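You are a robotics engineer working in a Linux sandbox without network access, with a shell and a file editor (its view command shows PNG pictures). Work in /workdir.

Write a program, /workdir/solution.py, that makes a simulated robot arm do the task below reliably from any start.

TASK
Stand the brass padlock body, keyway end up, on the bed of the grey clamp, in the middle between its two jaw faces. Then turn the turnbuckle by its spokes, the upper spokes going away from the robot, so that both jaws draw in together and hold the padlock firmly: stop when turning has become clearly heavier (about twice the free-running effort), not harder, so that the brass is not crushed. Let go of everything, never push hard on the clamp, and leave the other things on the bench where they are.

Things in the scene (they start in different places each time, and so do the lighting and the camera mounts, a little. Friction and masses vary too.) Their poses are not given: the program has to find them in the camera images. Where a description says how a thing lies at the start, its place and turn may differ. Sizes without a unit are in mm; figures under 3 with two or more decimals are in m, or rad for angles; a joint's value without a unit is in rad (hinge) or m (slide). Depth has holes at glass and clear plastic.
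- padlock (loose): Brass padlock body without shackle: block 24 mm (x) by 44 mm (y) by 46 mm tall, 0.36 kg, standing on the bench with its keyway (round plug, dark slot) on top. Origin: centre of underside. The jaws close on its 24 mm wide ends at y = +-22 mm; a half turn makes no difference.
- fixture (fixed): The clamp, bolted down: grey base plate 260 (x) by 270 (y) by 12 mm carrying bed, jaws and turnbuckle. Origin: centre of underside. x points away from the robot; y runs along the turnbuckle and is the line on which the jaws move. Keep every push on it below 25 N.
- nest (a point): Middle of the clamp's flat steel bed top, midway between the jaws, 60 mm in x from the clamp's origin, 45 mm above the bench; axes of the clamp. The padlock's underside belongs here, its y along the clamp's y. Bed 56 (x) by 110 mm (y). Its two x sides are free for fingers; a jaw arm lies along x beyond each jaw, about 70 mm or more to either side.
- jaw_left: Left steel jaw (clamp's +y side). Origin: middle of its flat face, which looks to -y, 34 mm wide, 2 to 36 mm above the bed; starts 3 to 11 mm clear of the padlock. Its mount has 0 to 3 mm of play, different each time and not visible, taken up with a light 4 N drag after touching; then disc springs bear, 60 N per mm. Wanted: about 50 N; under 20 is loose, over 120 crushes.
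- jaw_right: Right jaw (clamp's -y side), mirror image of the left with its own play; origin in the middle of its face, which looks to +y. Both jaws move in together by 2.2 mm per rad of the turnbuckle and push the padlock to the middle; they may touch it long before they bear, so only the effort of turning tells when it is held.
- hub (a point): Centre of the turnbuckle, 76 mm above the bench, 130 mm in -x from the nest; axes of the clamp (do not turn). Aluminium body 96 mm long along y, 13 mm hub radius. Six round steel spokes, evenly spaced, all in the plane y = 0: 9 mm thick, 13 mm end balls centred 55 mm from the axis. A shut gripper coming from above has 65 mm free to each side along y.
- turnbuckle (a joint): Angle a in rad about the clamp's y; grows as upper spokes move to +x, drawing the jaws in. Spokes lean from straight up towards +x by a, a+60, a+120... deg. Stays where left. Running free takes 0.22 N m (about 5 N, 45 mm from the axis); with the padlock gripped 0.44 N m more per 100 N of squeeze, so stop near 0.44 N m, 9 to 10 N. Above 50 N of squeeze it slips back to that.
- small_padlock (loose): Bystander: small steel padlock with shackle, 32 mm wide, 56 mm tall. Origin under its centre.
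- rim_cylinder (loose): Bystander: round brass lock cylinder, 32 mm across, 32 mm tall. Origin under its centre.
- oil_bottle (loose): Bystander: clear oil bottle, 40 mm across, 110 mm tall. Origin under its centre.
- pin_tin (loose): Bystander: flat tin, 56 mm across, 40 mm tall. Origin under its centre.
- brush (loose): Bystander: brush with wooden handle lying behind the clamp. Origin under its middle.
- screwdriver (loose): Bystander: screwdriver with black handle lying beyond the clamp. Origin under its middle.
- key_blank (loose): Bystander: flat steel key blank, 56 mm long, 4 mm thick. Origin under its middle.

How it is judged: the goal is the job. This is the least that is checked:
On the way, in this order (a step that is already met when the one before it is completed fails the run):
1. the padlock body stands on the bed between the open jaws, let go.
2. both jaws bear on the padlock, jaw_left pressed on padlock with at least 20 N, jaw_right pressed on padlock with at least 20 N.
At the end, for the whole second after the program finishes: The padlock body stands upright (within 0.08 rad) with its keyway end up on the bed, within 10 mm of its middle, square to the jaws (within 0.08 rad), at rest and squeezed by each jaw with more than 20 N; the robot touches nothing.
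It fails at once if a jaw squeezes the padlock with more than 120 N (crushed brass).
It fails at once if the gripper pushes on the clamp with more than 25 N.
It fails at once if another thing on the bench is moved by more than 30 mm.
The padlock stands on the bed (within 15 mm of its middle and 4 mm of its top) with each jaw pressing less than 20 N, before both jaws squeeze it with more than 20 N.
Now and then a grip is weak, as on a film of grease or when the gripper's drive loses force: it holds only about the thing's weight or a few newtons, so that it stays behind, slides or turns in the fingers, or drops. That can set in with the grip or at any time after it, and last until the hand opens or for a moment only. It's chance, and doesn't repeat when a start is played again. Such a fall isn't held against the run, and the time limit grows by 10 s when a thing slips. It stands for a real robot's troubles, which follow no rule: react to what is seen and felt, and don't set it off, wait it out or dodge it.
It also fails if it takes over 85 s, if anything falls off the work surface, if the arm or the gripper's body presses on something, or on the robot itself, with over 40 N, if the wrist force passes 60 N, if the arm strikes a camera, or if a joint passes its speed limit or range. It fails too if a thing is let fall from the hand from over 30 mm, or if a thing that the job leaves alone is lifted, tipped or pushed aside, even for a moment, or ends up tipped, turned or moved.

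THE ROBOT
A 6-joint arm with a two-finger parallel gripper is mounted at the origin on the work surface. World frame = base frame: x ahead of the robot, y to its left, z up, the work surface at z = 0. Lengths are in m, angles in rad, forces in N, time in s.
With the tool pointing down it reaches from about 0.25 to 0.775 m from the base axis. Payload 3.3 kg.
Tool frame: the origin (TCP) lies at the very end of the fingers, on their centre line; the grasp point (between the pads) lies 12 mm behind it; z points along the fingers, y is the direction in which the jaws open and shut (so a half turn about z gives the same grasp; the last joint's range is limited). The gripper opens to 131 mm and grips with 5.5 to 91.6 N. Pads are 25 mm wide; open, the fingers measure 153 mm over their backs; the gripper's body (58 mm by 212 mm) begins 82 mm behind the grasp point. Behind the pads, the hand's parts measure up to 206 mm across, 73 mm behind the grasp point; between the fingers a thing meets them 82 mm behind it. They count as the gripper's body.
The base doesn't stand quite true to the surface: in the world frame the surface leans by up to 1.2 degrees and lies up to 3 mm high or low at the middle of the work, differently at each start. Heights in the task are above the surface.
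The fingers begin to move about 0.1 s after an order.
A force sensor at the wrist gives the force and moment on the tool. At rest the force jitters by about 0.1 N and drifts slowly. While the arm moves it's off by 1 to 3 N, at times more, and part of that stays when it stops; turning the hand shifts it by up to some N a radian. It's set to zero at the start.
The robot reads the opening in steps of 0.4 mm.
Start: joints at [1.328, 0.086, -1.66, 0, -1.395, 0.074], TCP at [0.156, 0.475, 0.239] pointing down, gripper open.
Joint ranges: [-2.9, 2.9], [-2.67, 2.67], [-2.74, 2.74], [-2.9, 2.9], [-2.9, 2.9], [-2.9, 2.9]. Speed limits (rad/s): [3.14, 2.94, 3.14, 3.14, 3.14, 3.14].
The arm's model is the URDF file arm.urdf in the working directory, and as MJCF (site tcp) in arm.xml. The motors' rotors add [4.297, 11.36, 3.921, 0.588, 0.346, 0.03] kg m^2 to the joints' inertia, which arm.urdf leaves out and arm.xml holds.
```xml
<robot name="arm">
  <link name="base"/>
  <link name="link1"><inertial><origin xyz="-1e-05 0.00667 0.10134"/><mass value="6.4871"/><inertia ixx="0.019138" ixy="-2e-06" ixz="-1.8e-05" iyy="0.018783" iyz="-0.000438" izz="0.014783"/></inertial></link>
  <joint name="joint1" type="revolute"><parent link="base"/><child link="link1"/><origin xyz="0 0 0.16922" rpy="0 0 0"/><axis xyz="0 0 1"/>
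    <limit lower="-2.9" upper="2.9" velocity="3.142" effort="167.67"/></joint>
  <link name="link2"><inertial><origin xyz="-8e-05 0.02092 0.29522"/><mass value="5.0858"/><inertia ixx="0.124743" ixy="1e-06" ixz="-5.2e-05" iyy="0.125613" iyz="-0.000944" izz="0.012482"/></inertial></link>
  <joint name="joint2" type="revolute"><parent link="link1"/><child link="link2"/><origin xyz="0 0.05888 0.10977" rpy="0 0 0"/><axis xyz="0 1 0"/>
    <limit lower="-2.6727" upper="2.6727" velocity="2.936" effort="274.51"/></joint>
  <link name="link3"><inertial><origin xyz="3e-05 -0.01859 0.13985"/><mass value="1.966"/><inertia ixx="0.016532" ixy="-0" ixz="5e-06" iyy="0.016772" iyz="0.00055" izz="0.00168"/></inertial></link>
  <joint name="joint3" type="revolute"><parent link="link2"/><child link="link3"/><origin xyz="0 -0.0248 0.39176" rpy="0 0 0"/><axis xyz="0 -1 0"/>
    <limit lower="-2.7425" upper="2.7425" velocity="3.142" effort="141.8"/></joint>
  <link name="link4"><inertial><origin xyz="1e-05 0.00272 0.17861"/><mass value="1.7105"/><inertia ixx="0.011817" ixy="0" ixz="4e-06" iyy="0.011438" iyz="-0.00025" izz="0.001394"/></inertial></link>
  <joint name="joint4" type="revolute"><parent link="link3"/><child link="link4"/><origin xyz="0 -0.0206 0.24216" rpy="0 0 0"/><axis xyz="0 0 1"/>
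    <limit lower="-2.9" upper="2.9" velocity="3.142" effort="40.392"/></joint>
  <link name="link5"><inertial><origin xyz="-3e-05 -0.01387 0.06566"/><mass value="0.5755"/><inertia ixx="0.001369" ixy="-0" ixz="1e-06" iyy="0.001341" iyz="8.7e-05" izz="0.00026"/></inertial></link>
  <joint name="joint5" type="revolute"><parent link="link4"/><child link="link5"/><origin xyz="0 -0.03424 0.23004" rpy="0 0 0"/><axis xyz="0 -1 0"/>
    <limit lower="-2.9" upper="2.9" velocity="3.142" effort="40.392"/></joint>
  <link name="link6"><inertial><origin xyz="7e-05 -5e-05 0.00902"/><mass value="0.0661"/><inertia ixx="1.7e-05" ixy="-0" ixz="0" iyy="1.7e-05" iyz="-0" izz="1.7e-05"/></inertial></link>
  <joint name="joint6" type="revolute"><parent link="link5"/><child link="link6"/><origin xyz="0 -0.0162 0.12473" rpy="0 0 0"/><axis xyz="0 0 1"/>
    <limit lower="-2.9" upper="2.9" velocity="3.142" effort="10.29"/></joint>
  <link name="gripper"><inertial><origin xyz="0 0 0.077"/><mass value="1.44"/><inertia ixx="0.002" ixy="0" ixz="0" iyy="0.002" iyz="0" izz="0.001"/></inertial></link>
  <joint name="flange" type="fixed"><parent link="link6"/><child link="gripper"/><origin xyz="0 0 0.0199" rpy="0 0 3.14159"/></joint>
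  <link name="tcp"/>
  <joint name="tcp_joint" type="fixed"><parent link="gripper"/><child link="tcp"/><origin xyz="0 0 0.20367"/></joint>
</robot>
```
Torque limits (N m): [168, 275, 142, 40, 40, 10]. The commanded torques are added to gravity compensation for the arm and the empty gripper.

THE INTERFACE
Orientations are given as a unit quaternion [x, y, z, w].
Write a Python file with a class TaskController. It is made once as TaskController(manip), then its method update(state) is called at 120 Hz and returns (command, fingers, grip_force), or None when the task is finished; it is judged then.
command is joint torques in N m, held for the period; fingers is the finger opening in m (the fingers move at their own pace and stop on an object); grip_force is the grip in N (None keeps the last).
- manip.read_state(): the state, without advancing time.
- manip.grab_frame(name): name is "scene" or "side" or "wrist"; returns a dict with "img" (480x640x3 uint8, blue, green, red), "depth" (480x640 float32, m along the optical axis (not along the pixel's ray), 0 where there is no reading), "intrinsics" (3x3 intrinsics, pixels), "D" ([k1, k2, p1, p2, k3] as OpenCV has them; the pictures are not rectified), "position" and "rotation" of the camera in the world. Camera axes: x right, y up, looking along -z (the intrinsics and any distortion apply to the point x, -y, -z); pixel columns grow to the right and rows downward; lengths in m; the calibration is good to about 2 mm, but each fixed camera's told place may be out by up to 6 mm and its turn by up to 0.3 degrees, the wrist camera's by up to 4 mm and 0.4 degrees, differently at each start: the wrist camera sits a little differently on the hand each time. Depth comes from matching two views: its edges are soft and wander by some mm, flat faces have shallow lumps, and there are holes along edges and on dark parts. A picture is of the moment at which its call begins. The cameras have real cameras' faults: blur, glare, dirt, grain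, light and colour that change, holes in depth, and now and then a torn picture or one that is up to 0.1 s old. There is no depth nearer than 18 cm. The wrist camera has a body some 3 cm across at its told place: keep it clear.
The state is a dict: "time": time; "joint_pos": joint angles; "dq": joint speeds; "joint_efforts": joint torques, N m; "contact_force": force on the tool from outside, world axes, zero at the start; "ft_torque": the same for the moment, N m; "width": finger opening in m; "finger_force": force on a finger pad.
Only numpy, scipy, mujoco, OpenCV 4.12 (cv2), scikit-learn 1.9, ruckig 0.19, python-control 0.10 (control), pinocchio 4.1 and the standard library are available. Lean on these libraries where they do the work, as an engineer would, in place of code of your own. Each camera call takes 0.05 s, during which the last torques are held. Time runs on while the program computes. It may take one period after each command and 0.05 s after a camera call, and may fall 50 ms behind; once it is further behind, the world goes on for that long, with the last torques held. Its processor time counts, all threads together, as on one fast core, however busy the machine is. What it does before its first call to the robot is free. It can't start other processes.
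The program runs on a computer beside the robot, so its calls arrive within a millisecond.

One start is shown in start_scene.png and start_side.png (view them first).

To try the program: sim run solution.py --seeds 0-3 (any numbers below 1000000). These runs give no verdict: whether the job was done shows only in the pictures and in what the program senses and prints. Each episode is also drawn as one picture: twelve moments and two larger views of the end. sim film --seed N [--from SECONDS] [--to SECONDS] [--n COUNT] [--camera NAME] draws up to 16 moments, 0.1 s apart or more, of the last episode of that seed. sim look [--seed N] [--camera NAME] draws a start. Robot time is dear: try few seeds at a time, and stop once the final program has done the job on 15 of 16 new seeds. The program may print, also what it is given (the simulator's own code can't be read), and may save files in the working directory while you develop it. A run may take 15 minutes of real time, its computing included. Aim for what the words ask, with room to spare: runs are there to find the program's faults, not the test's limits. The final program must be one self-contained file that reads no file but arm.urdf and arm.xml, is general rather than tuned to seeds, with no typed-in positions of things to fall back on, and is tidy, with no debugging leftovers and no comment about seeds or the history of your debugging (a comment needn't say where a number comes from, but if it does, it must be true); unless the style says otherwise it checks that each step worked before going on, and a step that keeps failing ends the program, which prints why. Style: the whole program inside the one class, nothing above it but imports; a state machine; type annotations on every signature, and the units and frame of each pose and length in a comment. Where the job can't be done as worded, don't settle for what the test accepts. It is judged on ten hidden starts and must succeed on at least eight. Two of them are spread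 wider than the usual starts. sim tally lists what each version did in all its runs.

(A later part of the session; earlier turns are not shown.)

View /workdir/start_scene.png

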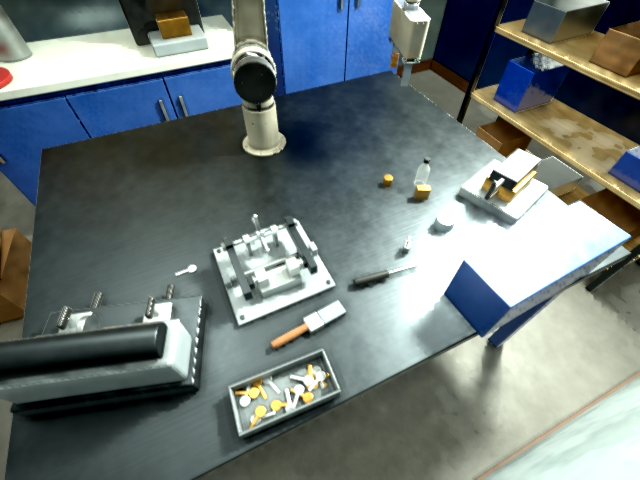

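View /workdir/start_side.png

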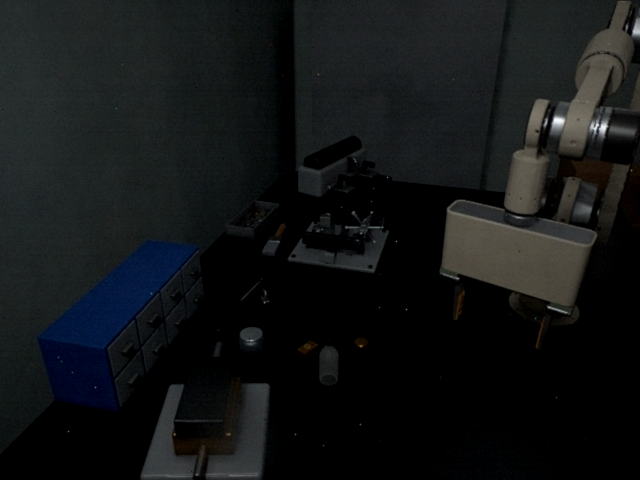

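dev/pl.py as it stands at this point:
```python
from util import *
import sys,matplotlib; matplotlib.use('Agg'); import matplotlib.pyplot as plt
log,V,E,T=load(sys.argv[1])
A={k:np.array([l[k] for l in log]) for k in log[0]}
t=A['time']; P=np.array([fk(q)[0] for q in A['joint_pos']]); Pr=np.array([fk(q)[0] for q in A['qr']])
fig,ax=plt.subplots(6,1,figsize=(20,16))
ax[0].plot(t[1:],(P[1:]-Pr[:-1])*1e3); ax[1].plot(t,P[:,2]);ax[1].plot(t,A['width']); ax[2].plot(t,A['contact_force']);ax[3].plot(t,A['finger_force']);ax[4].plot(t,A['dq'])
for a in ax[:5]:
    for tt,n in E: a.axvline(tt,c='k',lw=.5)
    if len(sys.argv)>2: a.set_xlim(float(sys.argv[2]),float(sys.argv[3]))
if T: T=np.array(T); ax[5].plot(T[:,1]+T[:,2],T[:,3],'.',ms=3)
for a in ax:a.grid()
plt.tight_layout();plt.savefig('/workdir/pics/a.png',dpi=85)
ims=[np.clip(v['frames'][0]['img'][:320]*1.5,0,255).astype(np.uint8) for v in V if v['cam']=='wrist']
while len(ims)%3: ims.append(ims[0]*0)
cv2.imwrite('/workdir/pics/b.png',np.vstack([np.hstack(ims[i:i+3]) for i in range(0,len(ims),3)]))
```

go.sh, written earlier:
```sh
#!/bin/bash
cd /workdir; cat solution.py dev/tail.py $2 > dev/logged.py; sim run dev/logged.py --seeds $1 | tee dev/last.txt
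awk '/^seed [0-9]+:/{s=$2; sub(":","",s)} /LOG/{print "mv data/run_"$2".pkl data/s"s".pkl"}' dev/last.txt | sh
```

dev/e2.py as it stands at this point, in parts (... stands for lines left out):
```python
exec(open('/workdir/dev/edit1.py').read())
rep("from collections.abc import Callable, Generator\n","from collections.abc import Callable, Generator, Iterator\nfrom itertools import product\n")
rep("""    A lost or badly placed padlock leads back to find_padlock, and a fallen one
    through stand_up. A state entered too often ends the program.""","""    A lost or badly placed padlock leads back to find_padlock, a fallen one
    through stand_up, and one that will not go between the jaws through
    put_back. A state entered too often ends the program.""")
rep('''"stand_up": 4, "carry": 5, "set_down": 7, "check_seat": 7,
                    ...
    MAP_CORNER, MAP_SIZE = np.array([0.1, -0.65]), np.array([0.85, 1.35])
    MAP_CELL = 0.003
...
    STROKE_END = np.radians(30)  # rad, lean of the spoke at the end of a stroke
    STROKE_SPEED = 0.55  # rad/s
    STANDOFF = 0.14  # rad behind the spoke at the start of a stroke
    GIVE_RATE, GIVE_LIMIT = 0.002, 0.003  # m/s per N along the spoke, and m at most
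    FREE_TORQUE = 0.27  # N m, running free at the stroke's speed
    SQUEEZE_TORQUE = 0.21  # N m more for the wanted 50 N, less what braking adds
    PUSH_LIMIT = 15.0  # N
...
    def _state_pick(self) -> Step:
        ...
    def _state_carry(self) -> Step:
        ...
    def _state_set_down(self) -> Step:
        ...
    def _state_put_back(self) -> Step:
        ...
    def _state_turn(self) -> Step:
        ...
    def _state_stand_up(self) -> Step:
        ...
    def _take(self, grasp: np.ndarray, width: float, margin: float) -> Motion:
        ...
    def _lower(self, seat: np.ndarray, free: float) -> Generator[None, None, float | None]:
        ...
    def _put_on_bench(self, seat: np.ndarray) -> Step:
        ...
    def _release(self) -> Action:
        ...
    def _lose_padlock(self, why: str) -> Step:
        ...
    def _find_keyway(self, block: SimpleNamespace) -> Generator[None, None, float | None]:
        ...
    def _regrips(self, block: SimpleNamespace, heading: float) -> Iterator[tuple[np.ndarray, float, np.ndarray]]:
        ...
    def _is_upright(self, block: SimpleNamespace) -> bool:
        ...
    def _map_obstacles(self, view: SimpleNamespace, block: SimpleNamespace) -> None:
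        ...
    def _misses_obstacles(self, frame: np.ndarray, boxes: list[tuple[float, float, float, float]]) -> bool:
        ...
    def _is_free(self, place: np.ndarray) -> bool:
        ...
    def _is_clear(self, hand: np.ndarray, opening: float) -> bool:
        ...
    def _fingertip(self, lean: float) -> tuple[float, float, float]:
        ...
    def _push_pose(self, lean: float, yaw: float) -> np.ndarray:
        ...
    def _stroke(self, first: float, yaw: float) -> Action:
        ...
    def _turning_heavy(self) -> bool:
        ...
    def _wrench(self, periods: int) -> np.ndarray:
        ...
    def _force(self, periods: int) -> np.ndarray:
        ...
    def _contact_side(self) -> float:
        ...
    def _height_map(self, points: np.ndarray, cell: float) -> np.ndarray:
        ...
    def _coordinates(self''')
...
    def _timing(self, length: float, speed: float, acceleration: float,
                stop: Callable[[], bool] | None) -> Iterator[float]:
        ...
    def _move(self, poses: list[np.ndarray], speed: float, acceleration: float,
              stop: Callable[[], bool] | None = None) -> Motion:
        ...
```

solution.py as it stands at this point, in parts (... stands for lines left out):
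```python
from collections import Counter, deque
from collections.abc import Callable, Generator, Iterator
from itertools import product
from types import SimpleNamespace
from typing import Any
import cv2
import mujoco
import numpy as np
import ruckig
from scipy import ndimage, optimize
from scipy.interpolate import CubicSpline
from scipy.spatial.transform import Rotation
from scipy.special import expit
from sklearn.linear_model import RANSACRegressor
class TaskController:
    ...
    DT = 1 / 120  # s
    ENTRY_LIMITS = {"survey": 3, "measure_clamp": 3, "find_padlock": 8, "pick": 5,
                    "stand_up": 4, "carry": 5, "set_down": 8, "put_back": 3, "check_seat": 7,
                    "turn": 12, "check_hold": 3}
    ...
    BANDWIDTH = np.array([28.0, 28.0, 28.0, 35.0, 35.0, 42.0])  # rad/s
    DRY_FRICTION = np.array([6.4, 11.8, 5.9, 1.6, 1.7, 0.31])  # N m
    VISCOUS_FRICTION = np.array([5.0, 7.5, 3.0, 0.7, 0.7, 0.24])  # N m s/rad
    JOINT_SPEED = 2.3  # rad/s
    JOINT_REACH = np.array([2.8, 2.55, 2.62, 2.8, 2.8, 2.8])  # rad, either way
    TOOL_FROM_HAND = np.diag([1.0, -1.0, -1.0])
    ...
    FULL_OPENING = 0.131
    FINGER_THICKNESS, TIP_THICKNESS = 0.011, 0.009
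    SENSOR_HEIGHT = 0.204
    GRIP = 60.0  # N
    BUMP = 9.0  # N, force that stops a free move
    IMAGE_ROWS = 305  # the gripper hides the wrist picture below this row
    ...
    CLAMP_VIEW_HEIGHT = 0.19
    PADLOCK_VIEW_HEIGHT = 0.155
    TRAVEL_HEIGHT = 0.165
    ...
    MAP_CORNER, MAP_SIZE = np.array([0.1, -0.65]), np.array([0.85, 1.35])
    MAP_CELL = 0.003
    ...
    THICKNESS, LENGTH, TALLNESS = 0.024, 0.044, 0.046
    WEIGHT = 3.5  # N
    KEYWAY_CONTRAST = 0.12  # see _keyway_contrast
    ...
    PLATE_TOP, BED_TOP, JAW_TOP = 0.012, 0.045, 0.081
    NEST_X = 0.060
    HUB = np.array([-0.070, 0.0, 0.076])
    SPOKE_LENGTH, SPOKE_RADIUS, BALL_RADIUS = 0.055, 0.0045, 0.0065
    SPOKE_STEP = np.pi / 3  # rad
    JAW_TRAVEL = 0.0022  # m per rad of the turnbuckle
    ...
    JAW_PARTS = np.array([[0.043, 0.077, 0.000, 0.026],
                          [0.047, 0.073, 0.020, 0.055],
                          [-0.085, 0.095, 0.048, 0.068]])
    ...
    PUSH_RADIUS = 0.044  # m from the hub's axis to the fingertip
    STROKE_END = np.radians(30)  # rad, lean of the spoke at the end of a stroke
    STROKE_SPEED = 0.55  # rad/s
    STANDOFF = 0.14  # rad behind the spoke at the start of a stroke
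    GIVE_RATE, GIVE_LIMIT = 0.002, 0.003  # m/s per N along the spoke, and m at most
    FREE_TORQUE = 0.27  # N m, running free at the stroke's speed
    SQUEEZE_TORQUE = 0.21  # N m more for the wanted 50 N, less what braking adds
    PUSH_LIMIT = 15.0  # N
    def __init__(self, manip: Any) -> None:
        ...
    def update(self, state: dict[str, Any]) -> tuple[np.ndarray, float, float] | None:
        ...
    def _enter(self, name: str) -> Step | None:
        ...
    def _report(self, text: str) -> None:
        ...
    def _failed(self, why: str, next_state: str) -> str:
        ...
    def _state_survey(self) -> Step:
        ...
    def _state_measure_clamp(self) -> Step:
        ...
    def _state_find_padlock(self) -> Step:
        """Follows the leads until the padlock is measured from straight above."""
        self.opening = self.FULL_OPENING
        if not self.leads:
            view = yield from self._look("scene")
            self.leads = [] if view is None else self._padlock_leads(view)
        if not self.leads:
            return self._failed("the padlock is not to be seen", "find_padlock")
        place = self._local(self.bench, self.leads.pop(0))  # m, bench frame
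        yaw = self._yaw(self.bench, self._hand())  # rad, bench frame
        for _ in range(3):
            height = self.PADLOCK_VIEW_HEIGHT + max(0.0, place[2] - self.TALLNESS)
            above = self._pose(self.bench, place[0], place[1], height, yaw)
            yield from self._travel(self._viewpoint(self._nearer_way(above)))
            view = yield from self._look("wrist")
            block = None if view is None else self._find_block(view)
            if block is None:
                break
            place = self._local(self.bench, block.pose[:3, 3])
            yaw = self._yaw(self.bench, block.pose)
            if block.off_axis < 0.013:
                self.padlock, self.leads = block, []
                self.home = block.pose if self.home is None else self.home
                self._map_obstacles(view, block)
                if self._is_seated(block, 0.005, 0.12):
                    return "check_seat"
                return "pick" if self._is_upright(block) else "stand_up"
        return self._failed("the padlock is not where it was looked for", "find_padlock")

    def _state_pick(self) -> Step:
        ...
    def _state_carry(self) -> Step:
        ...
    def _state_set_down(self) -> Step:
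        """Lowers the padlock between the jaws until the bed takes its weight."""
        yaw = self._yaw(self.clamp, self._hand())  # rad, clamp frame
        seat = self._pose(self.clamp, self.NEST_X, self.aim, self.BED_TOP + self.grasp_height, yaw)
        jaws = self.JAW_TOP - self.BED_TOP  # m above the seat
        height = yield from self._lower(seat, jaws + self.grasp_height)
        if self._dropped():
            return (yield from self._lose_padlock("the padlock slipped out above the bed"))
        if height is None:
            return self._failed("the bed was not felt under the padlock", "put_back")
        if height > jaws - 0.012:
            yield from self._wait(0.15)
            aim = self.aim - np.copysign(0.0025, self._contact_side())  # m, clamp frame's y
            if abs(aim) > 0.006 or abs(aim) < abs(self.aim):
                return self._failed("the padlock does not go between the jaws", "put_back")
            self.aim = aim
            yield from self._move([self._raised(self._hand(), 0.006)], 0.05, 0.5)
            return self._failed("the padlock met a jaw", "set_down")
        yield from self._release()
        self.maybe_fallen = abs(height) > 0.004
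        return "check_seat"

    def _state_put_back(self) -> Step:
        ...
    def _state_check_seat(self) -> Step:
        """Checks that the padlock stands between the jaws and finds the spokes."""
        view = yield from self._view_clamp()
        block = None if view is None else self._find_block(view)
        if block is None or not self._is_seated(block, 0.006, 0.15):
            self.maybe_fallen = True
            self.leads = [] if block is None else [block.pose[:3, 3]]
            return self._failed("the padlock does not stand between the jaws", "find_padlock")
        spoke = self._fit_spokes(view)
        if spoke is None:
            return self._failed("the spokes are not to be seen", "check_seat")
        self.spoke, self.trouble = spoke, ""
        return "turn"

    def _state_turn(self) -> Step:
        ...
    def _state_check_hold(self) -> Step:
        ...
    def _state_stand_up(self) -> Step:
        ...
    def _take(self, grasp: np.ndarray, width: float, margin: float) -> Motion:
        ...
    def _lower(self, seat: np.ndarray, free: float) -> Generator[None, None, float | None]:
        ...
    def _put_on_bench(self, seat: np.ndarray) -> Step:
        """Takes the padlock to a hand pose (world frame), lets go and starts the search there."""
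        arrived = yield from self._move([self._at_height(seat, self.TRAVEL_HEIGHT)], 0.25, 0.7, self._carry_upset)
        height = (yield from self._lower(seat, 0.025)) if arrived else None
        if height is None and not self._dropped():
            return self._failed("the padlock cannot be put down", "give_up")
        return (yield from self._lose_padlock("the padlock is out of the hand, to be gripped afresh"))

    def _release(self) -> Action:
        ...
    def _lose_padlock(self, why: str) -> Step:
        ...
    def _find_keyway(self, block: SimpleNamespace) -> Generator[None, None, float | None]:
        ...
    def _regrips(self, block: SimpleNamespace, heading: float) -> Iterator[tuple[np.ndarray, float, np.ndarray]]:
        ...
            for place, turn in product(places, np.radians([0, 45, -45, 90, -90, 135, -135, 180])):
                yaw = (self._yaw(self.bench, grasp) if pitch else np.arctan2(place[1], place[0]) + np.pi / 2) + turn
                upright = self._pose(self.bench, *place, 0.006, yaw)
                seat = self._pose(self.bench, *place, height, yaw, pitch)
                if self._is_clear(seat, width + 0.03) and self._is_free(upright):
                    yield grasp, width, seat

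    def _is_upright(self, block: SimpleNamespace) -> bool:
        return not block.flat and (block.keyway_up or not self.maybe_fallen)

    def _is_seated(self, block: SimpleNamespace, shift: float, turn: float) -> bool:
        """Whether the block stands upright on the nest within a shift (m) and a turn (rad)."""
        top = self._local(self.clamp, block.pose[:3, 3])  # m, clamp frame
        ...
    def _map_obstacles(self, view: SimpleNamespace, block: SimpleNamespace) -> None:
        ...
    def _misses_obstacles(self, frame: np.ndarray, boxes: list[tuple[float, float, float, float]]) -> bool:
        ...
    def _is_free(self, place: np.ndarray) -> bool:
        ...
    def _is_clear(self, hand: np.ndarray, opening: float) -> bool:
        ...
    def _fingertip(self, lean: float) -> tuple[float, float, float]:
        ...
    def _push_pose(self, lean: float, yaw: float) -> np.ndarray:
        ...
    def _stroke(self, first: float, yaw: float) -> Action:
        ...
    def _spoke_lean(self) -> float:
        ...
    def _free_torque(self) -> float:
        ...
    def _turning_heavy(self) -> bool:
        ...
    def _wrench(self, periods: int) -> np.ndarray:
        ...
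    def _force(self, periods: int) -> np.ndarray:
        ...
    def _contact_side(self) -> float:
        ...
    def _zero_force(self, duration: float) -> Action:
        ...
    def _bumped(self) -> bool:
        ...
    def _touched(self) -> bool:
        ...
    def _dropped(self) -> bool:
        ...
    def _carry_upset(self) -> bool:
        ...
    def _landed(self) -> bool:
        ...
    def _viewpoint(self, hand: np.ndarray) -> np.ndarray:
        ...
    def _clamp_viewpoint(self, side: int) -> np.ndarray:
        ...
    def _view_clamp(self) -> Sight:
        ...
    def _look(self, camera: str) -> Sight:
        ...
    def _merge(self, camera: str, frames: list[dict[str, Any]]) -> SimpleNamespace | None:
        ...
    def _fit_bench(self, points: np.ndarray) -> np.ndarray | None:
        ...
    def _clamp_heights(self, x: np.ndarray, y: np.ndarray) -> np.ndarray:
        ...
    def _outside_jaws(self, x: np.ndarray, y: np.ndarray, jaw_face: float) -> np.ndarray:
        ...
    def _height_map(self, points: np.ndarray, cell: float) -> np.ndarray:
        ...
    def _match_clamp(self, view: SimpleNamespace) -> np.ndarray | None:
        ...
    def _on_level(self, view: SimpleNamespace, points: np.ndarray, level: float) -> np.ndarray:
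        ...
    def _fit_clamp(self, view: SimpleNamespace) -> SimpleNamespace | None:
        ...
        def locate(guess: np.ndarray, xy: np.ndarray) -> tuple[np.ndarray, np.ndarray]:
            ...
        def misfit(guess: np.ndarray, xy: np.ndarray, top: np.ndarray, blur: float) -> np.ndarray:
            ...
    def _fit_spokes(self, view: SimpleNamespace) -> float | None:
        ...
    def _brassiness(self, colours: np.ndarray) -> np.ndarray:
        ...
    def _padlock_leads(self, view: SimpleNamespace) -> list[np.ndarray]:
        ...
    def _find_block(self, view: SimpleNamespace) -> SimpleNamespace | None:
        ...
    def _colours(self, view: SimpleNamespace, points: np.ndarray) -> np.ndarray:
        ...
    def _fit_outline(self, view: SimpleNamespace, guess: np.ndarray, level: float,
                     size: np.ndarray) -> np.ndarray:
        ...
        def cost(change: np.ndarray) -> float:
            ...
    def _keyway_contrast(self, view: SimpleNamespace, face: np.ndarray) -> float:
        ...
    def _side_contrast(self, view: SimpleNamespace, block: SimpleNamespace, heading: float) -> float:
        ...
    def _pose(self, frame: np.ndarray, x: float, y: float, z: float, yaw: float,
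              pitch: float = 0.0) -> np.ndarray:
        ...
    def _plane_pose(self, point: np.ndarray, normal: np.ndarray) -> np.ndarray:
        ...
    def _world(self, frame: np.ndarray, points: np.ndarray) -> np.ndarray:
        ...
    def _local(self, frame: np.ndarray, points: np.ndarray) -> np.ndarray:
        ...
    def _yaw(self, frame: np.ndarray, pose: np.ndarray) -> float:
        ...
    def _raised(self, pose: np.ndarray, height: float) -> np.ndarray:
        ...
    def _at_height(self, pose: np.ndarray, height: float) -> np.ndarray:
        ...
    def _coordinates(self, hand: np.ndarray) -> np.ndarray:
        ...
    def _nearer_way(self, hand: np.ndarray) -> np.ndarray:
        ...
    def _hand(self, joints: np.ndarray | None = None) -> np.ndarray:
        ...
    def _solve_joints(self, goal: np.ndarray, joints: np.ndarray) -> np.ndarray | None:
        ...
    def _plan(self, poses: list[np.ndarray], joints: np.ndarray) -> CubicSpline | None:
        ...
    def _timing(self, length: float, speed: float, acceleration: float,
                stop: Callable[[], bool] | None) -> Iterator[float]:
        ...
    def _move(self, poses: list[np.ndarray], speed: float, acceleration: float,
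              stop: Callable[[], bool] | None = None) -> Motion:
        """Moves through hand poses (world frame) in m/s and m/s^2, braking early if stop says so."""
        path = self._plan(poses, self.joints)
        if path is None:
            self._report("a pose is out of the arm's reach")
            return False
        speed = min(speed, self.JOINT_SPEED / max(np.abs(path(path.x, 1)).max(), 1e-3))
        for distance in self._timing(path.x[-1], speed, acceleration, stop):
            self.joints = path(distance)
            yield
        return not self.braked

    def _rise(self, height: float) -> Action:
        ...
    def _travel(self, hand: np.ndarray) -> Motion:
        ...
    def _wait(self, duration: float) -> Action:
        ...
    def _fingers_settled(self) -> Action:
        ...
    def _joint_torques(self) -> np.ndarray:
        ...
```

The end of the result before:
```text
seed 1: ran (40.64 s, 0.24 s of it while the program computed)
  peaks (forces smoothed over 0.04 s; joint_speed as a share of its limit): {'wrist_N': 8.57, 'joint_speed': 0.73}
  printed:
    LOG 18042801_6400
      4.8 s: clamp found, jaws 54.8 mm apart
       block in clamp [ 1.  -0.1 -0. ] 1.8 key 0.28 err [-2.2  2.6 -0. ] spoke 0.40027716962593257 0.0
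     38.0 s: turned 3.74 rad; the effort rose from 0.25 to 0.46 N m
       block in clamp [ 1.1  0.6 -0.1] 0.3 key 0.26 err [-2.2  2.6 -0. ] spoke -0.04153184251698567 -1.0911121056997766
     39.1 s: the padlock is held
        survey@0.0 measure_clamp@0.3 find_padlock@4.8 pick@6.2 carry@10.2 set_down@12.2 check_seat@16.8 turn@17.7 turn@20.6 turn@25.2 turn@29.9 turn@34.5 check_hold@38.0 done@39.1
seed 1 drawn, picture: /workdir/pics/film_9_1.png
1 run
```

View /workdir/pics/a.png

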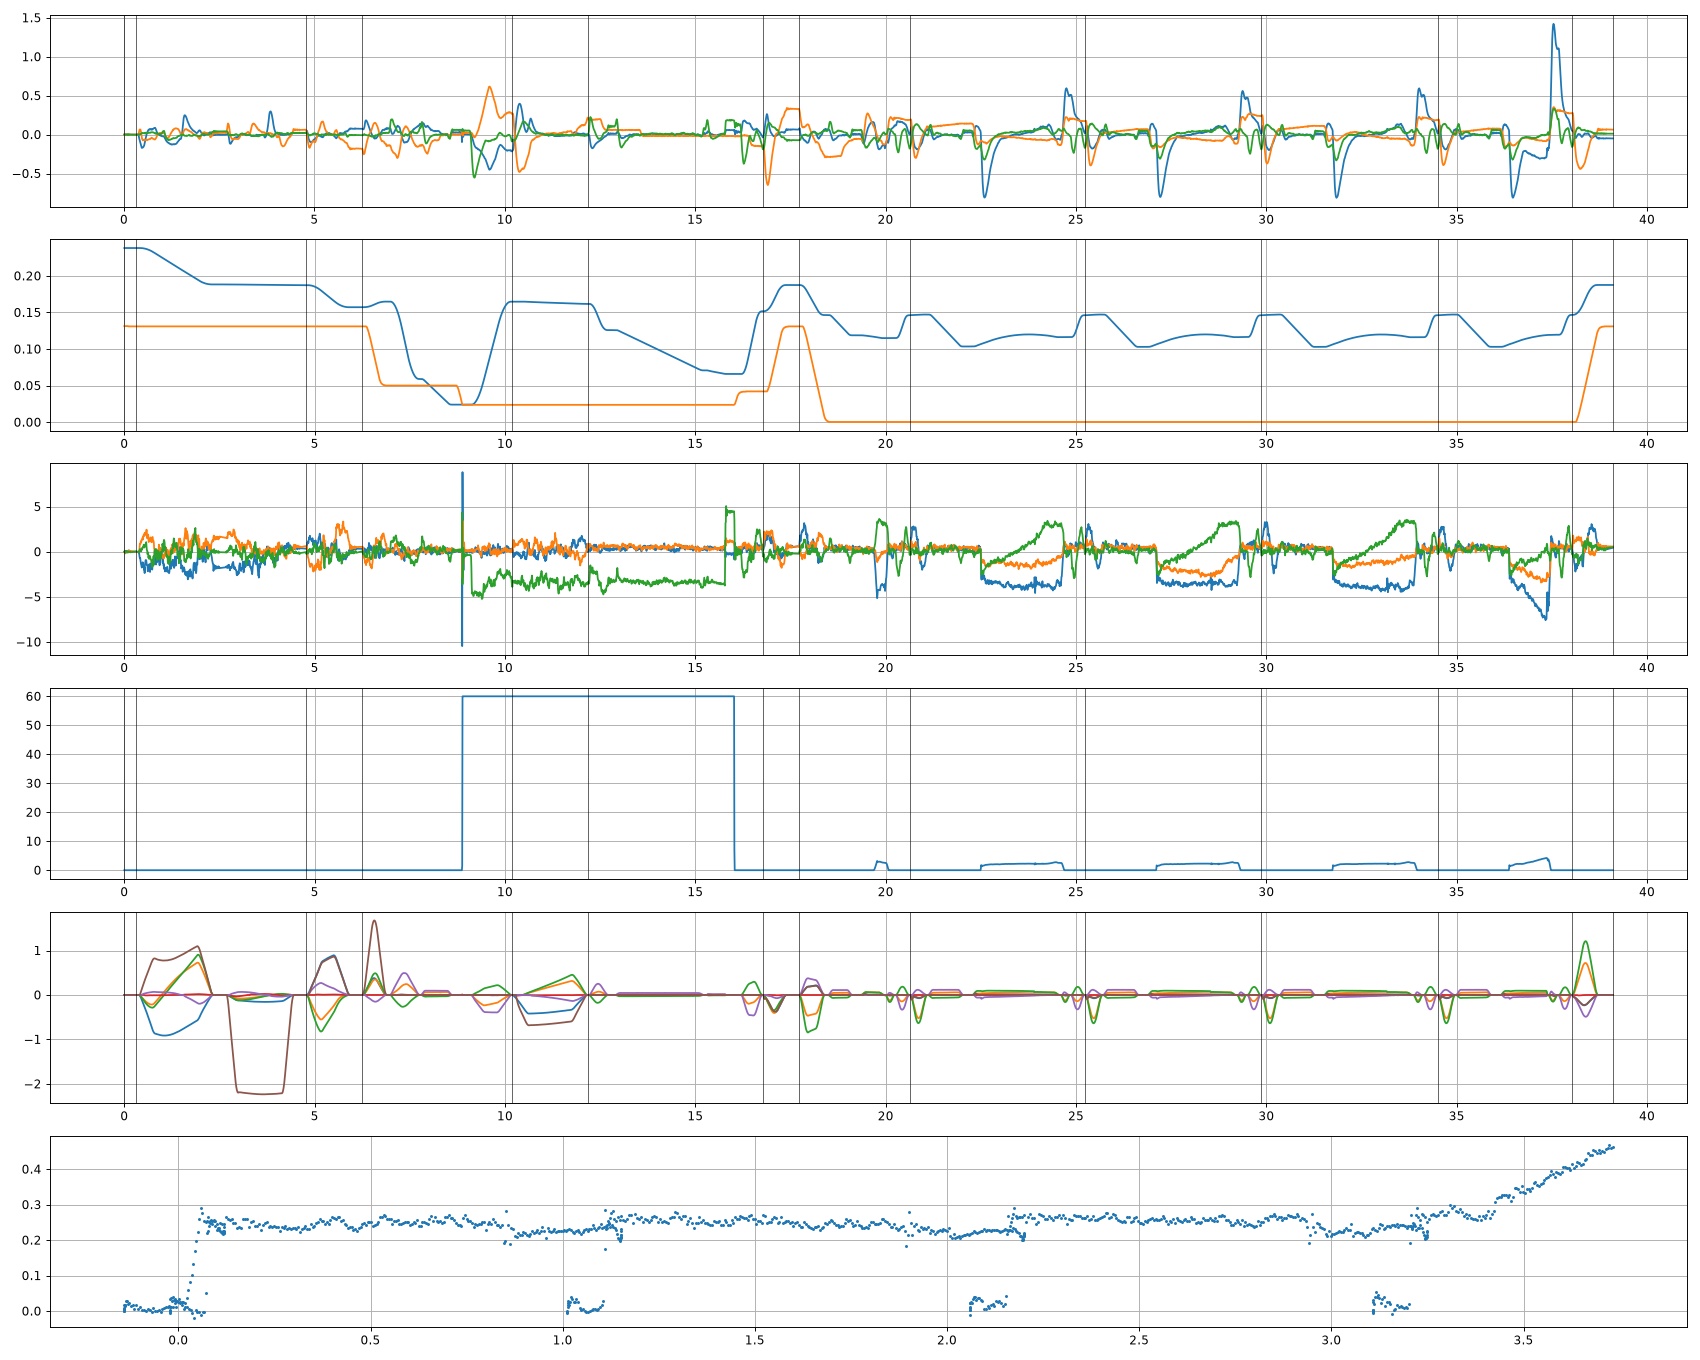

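```bash
cd /workdir; dev/go.sh 2-7
```

```text
seed 2: ran (45.61 s, 0.23 s of it while the program computed)
  peaks (forces smoothed over 0.04 s; joint_speed as a share of its limit): {'wrist_N': 16.98, 'joint_speed': 0.73}
  printed:
    LOG 18112738_7794
      5.0 s: clamp found, jaws 53.5 mm apart
       block in clamp [ 0.6 -0.1 -0.1] -0.1 key 0.34 err [-3.1 -1.6  0. ] spoke 0.4929139916924979 0.0
     21.0 s: the spoke did not turn as it should
       block in clamp [ 0.7 -0.2 -0. ] -0.6 key 0.35 err [-3.1 -1.6  0. ] spoke 0.48997756966841216 -0.5274823093949025
     24.9 s: the spoke did not turn as it should
       block in clamp [ 0.6 -0.2 -0. ] -0.3 key 0.36 err [-3.1 -1.6  0. ] spoke 0.4954785691150096 -0.5280609413217299
     28.7 s: the spoke did not turn as it should
       block in clamp [ 0.6 -0.2 -0.1] -0.3 key 0.36 err [-3.1 -1.6  0. ] spoke 0.48913383835355456 -0.5280139827036251
     32.5 s: the spoke did not turn as it should
       block in clamp [ 0.6 -0.2 -0. ] -0.4 key 0.36 err [-3.1 -1.6  0. ] spoke 0.4926324312986306 -0.5280542840561462
     36.4 s: the spoke did not turn as it should
       block in clamp [ 0.6 -0.2 -0. ] -0.6 key 0.36 err [-3.1 -1.6  0. ] spoke 0.49337184793486233 -0.5276144320179692
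     40.2 s: the spoke did not turn as it should
       block in clamp [ 0.7 -0.2 -0. ] -0.6 key 0.35 err [-3.1 -1.6  0. ] spoke 0.4883916835574924 -0.5277104080574428
     44.1 s: the spoke did not turn as it should
    Giving up: the spoke did not turn as it should.
        survey@0.0 measure_clamp@0.3 find_padlock@5.0 pick@6.8 carry@10.8 set_down@13.4 check_seat@17.3 turn@18.2 check_seat@21.0 turn@22.1 check_seat@24.9 turn@25.9 check_seat@28.7 turn@29.8 check_seat@32.5 turn@33.6 check_seat@36.4 turn@37.5 check_seat@40.2 turn@41.3 check_seat@44.1
seed 3: ran (37.64 s, 0.2 s of it while the program computed)
  peaks (forces smoothed over 0.04 s; joint_speed as a share of its limit): {'wrist_N': 9.0, 'joint_speed': 0.73}
  printed:
    LOG 18112911_7795
      4.9 s: clamp found, jaws 53.3 mm apart
       block in clamp [ 0.9 -0.4 -0.2] -0.2 key 0.27 err [-0.5  0.1 -0. ] spoke -0.45767754926856735 0.0
     35.1 s: turned 3.59 rad; the effort rose from 0.25 to 0.46 N m
       block in clamp [ 0.9 -0.2 -0.3] -0.0 key 0.27 err [-0.5  0.1 -0. ] spoke -0.0002545054770207885 -1.0519379899938224
     36.1 s: the padlock is held
        survey@0.0 measure_clamp@0.3 find_padlock@4.9 pick@6.2 carry@10.2 set_down@11.9 check_seat@16.5 turn@17.4 turn@22.2 turn@26.8 turn@31.5 check_hold@35.1 done@36.1
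seed 4: ran (41.78 s, 0.3 s of it while the program computed)
  peaks (forces smoothed over 0.04 s; joint_speed as a share of its limit): {'wrist_N': 10.19, 'joint_speed': 0.73}
  printed:
    LOG 18112703_7798
      4.9 s: clamp found, jaws 54.8 mm apart
       block in clamp [ 0.6  0.7 -0.2] -0.2 key 0.31 err [ 0.1  0.  -0. ] spoke 0.17626175992380166 0.0
     39.2 s: turned 4.10 rad; the effort rose from 0.25 to 0.47 N m
       block in clamp [ 0.6 -0.3 -0.3] -0.0 key 0.3 err [ 0.1  0.  -0. ] spoke 0.08949338546472518 -0.9577478508121241
     40.2 s: the padlock is held
        survey@0.0 measure_clamp@0.3 find_padlock@4.9 pick@6.5 carry@10.4 set_down@12.7 check_seat@17.3 turn@18.2 turn@21.6 turn@26.2 turn@30.8 turn@35.4 check_hold@39.2 done@40.2
seed 5: ran (40.33 s, 0.23 s of it while the program computed)
  peaks (forces smoothed over 0.04 s; joint_speed as a share of its limit): {'wrist_N': 8.51, 'joint_speed': 0.73}
  printed:
    LOG 18112692_7796
      4.7 s: clamp found, jaws 55.3 mm apart
       block in clamp [ 0.8 -1.  -0.3] -0.8 key 0.24 err [ 2.5 -1.3 -0. ] spoke 0.016797698251566167 0.0
     37.7 s: turned 3.83 rad; the effort rose from 0.25 to 0.46 N m
       block in clamp [ 0.8 -0.  -0.3] -0.6 key 0.23 err [ 2.5 -1.3 -0. ] spoke -0.33575196423657644 -1.3866657079754583
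     38.8 s: the padlock is held
        survey@0.0 measure_clamp@0.3 find_padlock@4.7 pick@6.0 carry@10.0 set_down@11.6 check_seat@16.2 turn@17.1 turn@20.8 turn@25.4 turn@30.0 turn@34.7 check_hold@37.7 done@38.8
seed 6: ran (38.38 s, 0.15 s of it while the program computed)
  peaks (forces smoothed over 0.04 s; joint_speed as a share of its limit): {'wrist_N': 8.02, 'joint_speed': 0.73}
  printed:
    LOG 18164546_11910
      4.9 s: clamp found, jaws 53.1 mm apart
       block in clamp [ 1.3 -0.2 -0.3] 0.9 key 0.25 err [-0.9 -0.8  0. ] spoke -0.5072181908668489 0.0
     35.9 s: turned 3.32 rad; the effort rose from 0.25 to 0.46 N m
       block in clamp [ 1.2  0.5 -0.4] 0.4 key 0.25 err [-0.9 -0.8  0. ] spoke -0.32866592617707413 -1.3762572823304389
     36.9 s: the padlock is held
        survey@0.0 measure_clamp@0.3 find_padlock@4.9 pick@6.7 carry@10.5 set_down@13.0 check_seat@17.6 turn@18.6 turn@23.5 turn@28.1 turn@32.8 check_hold@35.9 done@36.9
seed 7: ran (42.78 s, 0.26 s of it while the program computed)
  peaks (forces smoothed over 0.04 s; joint_speed as a share of its limit): {'wrist_N': 8.69, 'joint_speed': 0.73}
  printed:
    LOG 18171547_12562
      5.1 s: clamp found, jaws 56.2 mm apart
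       block in clamp [ 0.4  1.  -0.5] 0.8 key 0.3 err [-1.3  0.7 -0. ] spoke -0.28252587321519795 0.0
     40.2 s: turned 4.15 rad; the effort rose from 0.24 to 0.46 N m
       block in clamp [ 0.4 -0.1 -0.6] 0.0 key 0.29 err [-1.3  0.7 -0. ] spoke -0.3262230667945348 -1.3678544779951962
     41.3 s: the padlock is held
        survey@0.0 measure_clamp@0.3 find_padlock@5.1 pick@6.8 carry@10.7 set_down@13.3 check_seat@18.0 turn@18.9 turn@23.2 turn@27.8 turn@32.5 turn@37.1 check_hold@40.2 done@41.3
seed 2 drawn, picture: /workdir/pics/film_15_2.png
seed 3 drawn, picture: /workdir/pics/film_15_3.png
seed 4 drawn, picture: /workdir/pics/film_15_4.png
seed 5 drawn, picture: /workdir/pics/film_15_5.png
seed 6 drawn, picture: /workdir/pics/film_15_6.png
seed 7 drawn, picture: /workdir/pics/film_15_7.png
6 run
```

```bash
cd /workdir/dev; python pl.py 2 9 26
```

View /workdir/pics/a.png

View /workdir/pics/film_15_4.png

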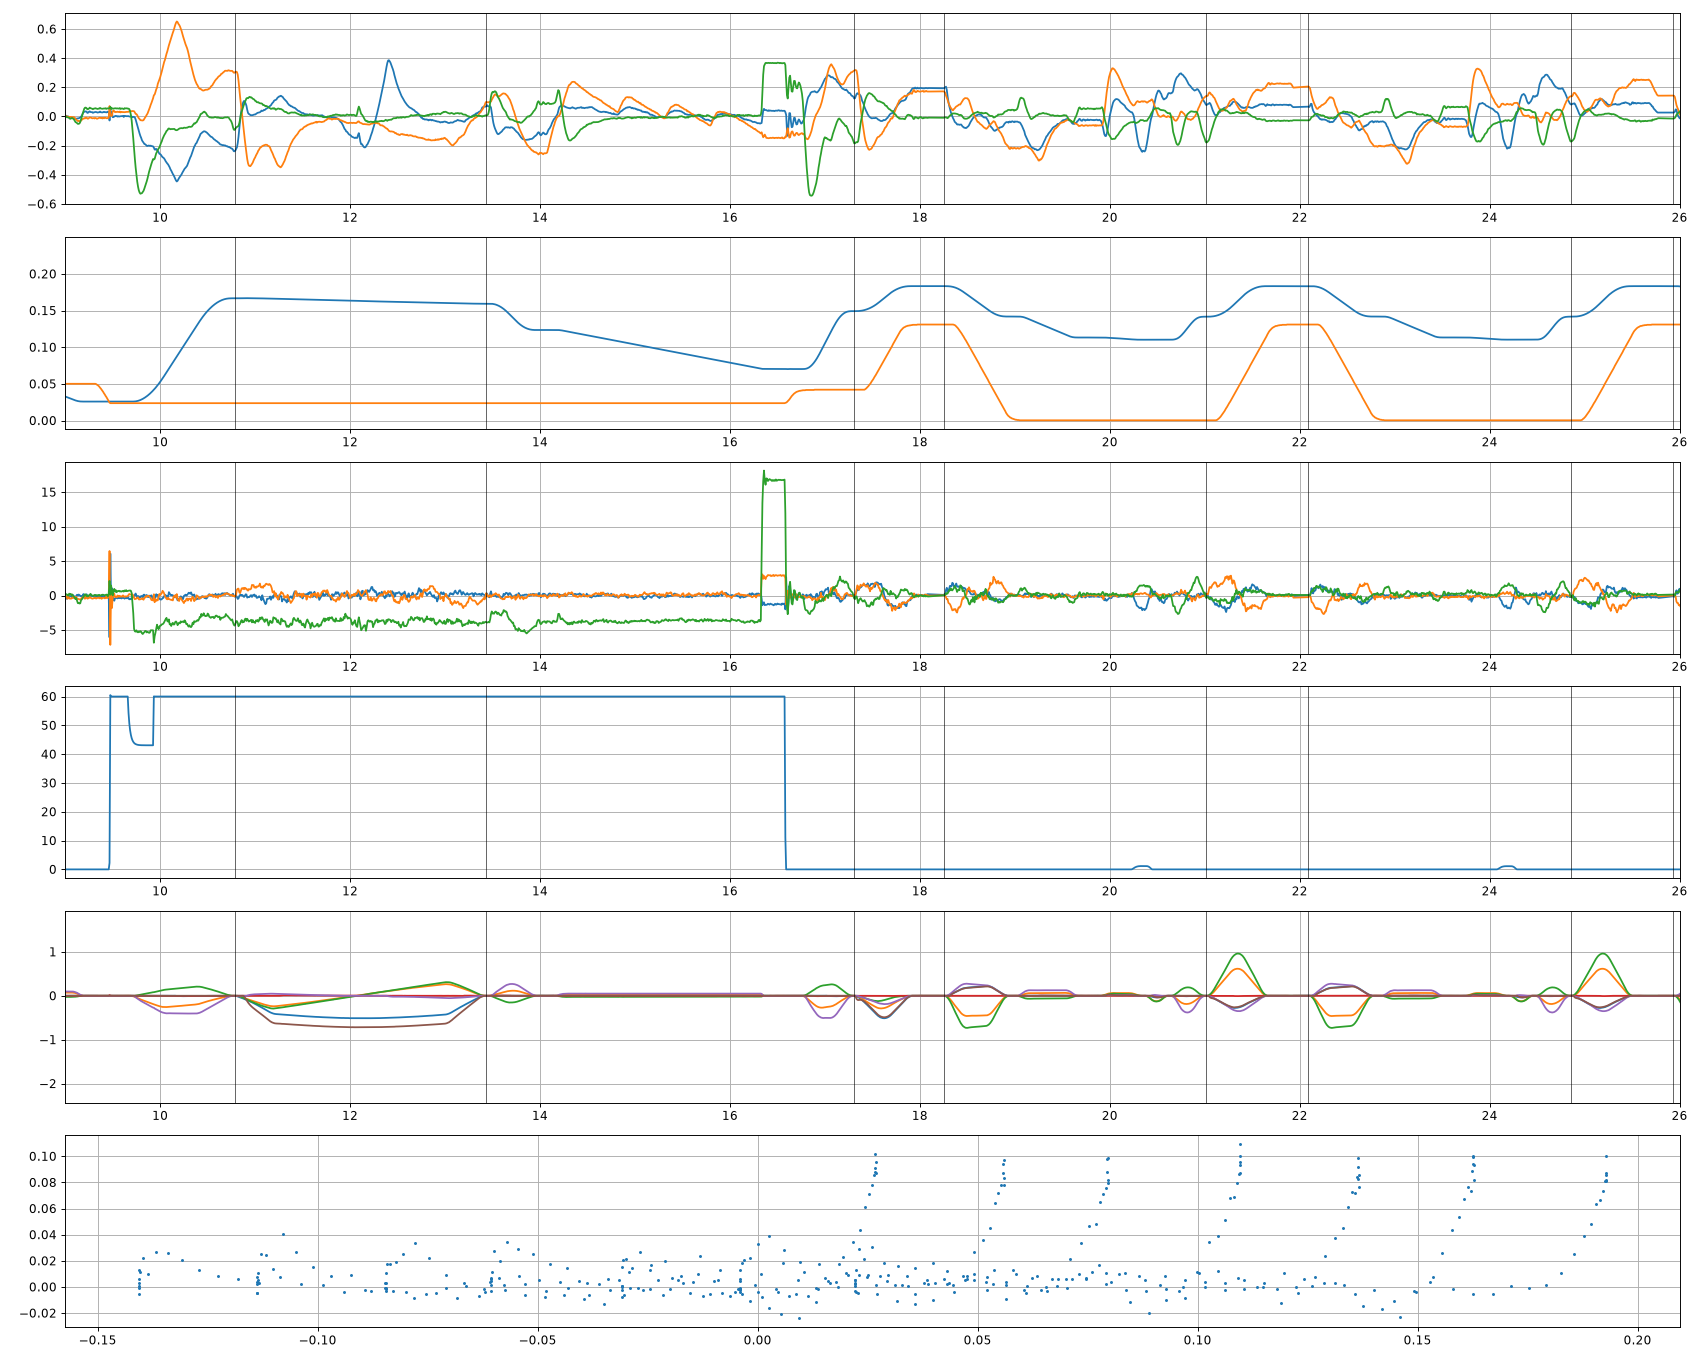

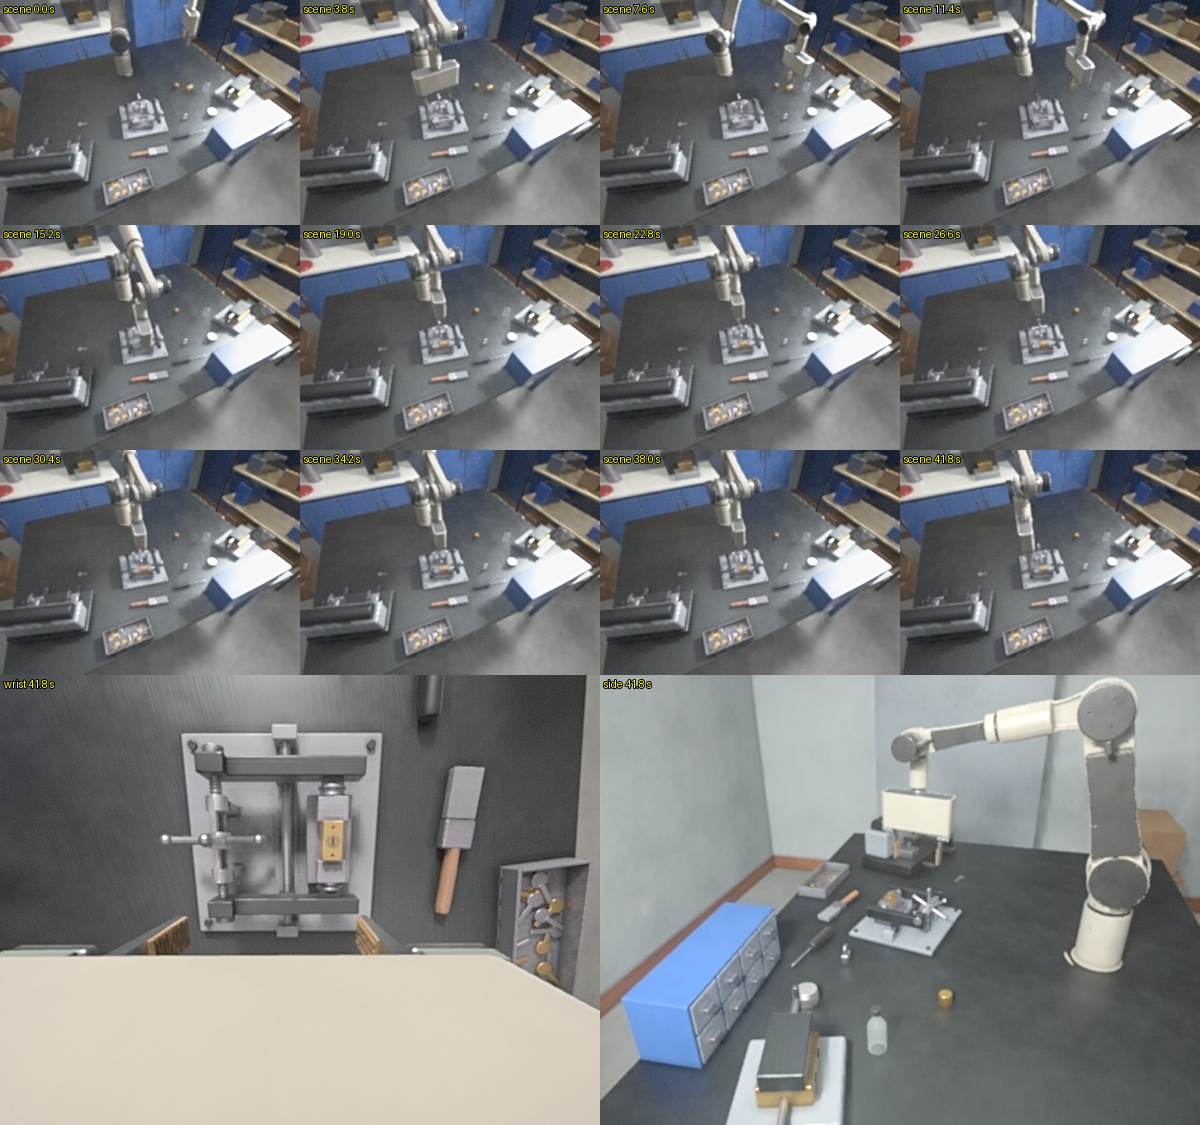

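```bash
cd /workdir; cat > dev/e3.py <<'E'
exec(open('/workdir/dev/edit1.py').read())
method("_lower",'''
    def _lower(self, seat: np.ndarray, expected: float) -> Generator[None, None, float | None]:
        """Lowers the padlock towards a hand pose (world frame) until it touches down.

        It creeps from the expected height (m above that pose) of the first thing it
        might meet, and goes gently before that in case it has slid in the fingers.
        Returns how far above the pose (m) it touched down, None if it did not.
        """
        def height() -> float:
            """The hand's height (m) above the seat."""
            return float((self._hand()[:3, 3] - seat[:3, 3]) @ self.bench[:3, 2])

        if height() > expected + 0.025:
            yield from self._move([self._raised(seat, expected + 0.025)], 0.2, 0.7, self._carry_upset)
        yield from self._zero_force(0.15)
        for goal, speed in ((expected + 0.005, 0.020), (-0.009, 0.012)):  # m above the seat, m/s
            while height() > goal + 0.001:
                if (yield from self._move([self._raised(seat, goal)], speed, 0.3, self._landed)):
                    break
                yield from self._wait(0.12)
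                if self._landed() or not self.braked:
                    return height() if self.braked else None
        return None
''')
rep("self._lower(seat, jaws + self.grasp_height)","self._lower(seat, jaws)")
rep("self._lower(seat, 0.025)","self._lower(seat, 0.0)")
rep('''            self._report("a pose is out of the arm's reach")
''','''            self._report("a pose is out of the arm's reach")
            self.braked = False
''')
rep('''        self.spoke, self.trouble = spoke, ""
''','''        self.spoke = spoke - self.SPOKE_STEP if spoke > self.STROKE_END - 0.15 else spoke
        self.trouble = ""
''')
rep('''            self.leads = [] if block is None else [block.pose[:3, 3]]
''','''            self.leads = [self._nest_top() if block is None else block.pose[:3, 3]]
''')
rep('''            self.leads = [] if view is None else self._padlock_leads(view)
''','''            self.leads = [] if view is None else self._padlock_leads(view)
            if self.maybe_fallen:
                self.leads.insert(1, self._nest_top())
''')
rep('''    def _is_upright(self''','''    def _nest_top(self) -> np.ndarray:
        """Where the seated padlock's top belongs (m, world frame)."""
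        return self._world(self.clamp, np.array([self.NEST_X, 0, self.BED_TOP + self.TALLNESS]))

    def _is_upright(self''')
open('/workdir/solution.py','w').write(s)
E
python dev/e3.py
cat > dev/lay.py <<'E'

_B2=TaskController
class TaskController(_B2):
    """test harness: lays the padlock down before the job"""
    laid=False
    def _state_pick(s):
        if s.laid: return (yield from super()._state_pick())
        s.laid=True; top=s.padlock.pose
        flat=MODE=='flat'
        h=np.pi/2 if flat else 0
        for hh in (h,h+np.pi):
            mid=s._pose(top,0,0,-.023,hh); grasp=s._pose(mid,0.003 if flat else -.006,0,.003,0,np.pi/4); w=.044 if flat else .024
            here=s._local(s.bench,top[:3,3])
            for turn in (TURN,0,-TURN):
                seat=s._pose(s.bench,here[0],here[1],.015 if flat else .016,s._yaw(s.bench,grasp)+turn,-np.pi/4)
                ok=s._is_clear(grasp,w+.016) and s._is_clear(seat,w+.02) and s._plan([s._at_height(grasp,.165),grasp,s._at_height(seat,.165),seat],s.joints) is not None
                if ok: break
            if ok: break
        print('lay',ok)
        if not ok: return 'done'
        yield from s._take(grasp,w,.016)
        return (yield from s._put_on_bench(seat))
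    def _side_contrast(s,v,b,h):
        c=super()._side_contrast(v,b,h); print('   side',round(h,2),round(c,2)); return c
    def _find_block(s,v):
        b=super()._find_block(v)
        if b is not None: print('   found flat',b.flat,'top contrast',round(s._keyway_contrast(v,b.pose),2),np.round(s._local(s.bench,b.pose[:3,3]),3),round(b.off_axis,3))
        return b
    def _state_turn(s):
        return 'done'
        yield
E
(cat dev/lay.py; echo "MODE='flat';TURN=.5") > dev/lay_f.py; (cat dev/lay.py; echo "MODE='edge';TURN=.5") > dev/lay_e.py
dev/go.sh 2; dev/go.sh 1 dev/lay_f.py; dev/go.sh 7 dev/lay_e.py
```

```text
seed 2: ran (40.59 s, 0.14 s of it while the program computed)
  peaks (forces smoothed over 0.04 s; joint_speed as a share of its limit): {'wrist_N': 8.28, 'joint_speed': 0.73}
  printed:
    LOG 18290132_18560
      5.0 s: clamp found, jaws 53.5 mm apart
       block in clamp [ 0.4 -0.6  0. ] -0.4 key 0.35 err [-3.1 -1.6  0. ] spoke 0.48903358371665856 0.0
     38.1 s: turned 3.39 rad; the effort rose from 0.24 to 0.46 N m
       block in clamp [ 0.5  0.  -0.1] 0.1 key 0.35 err [-3.1 -1.6  0. ] spoke -0.3115818477747784 -1.354503069232598
     39.1 s: the padlock is held
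        survey@0.0 measure_clamp@0.3 find_padlock@5.0 pick@6.8 carry@10.8 set_down@13.4 check_seat@19.8 turn@20.7 turn@25.8 turn@30.4 turn@35.0 check_hold@38.1 done@39.1
seed 2 drawn, picture: /workdir/pics/film_16_2.png
1 run
seed 1: ran (28.22 s, 0.11 s of it while the program computed)
  peaks (forces smoothed over 0.04 s; joint_speed as a share of its limit): {'wrist_N': 5.6, 'joint_speed': 0.73}
  printed:
    LOG 18341546_19438
      4.8 s: clamp found, jaws 54.8 mm apart
       found flat False top contrast 0.31 [0.481 0.319 0.046] 0.011
    lay True
     10.9 s: the padlock is out of the hand, to be gripped afresh
       found flat False top contrast 0.32 [0.473 0.317 0.046] 0.005
       block in clamp [ 1.  1. -0.] 1.6 key 0.27 err [-2.2  2.6 -0. ] spoke 0.40417644422167304 0.0
       found flat False top contrast 0.27 [0.686 0.001 0.091] 0.037
        survey@0.0 measure_clamp@0.3 find_padlock@4.8 pick@6.2 find_padlock@10.9 pick@13.2 carry@17.6 set_down@19.6 check_seat@25.9 turn@26.8 done@26.8
seed 1 drawn, picture: /workdir/pics/film_17_1.png
1 run
seed 7: ran (76.6 s, 0.53 s of it while the program computed)
  peaks (forces smoothed over 0.04 s; joint_speed as a share of its limit): {'wrist_N': 9.9, 'joint_speed': 0.73}
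  printed:
    LOG 18392262_20324
      5.2 s: clamp found, jaws 56.1 mm apart
       found flat False top contrast 0.25 [0.379 0.308 0.046] 0.003
    lay True
     16.6 s: the padlock is out of the hand, to be gripped afresh
       found flat False top contrast -0.0 [0.376 0.311 0.044] 0.006
       side 0.0 -0.1
       side 3.14 0.08
     21.0 s: standing the padlock up
     30.0 s: the padlock is out of the hand, to be gripped afresh
       found flat False top contrast -0.01 [0.379 0.359 0.044] 0.002
       side 0.0 -0.1
       side 3.14 0.01
     34.2 s: standing the padlock up
     44.2 s: the padlock is out of the hand, to be gripped afresh
       found flat False top contrast -0.05 [0.38  0.362 0.046] 0.005
       side 0.0 -0.07
       side 3.14 -0.09
     48.6 s: standing the padlock up
     57.7 s: the padlock is out of the hand, to be gripped afresh
       found flat False top contrast -0.04 [0.43  0.309 0.045] 0.002
       side 0.0 -0.06
       side 3.14 -0.09
     61.9 s: standing the padlock up
     73.0 s: the padlock is out of the hand, to be gripped afresh
       found flat False top contrast -0.03 [0.429 0.308 0.046] 0.002
    Giving up: the padlock is out of the hand, to be gripped afresh.
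        survey@0.0 measure_clamp@0.3 find_padlock@5.2 pick@6.9 find_padlock@16.6 stand_up@17.7 find_padlock@30.0 stand_up@30.9 find_padlock@44.2 stand_up@45.3 find_padlock@57.7 stand_up@58.6 find_padlock@73.0 stand_up@75.1
seed 7 drawn, picture: /workdir/pics/film_18_7.png
1 run
```

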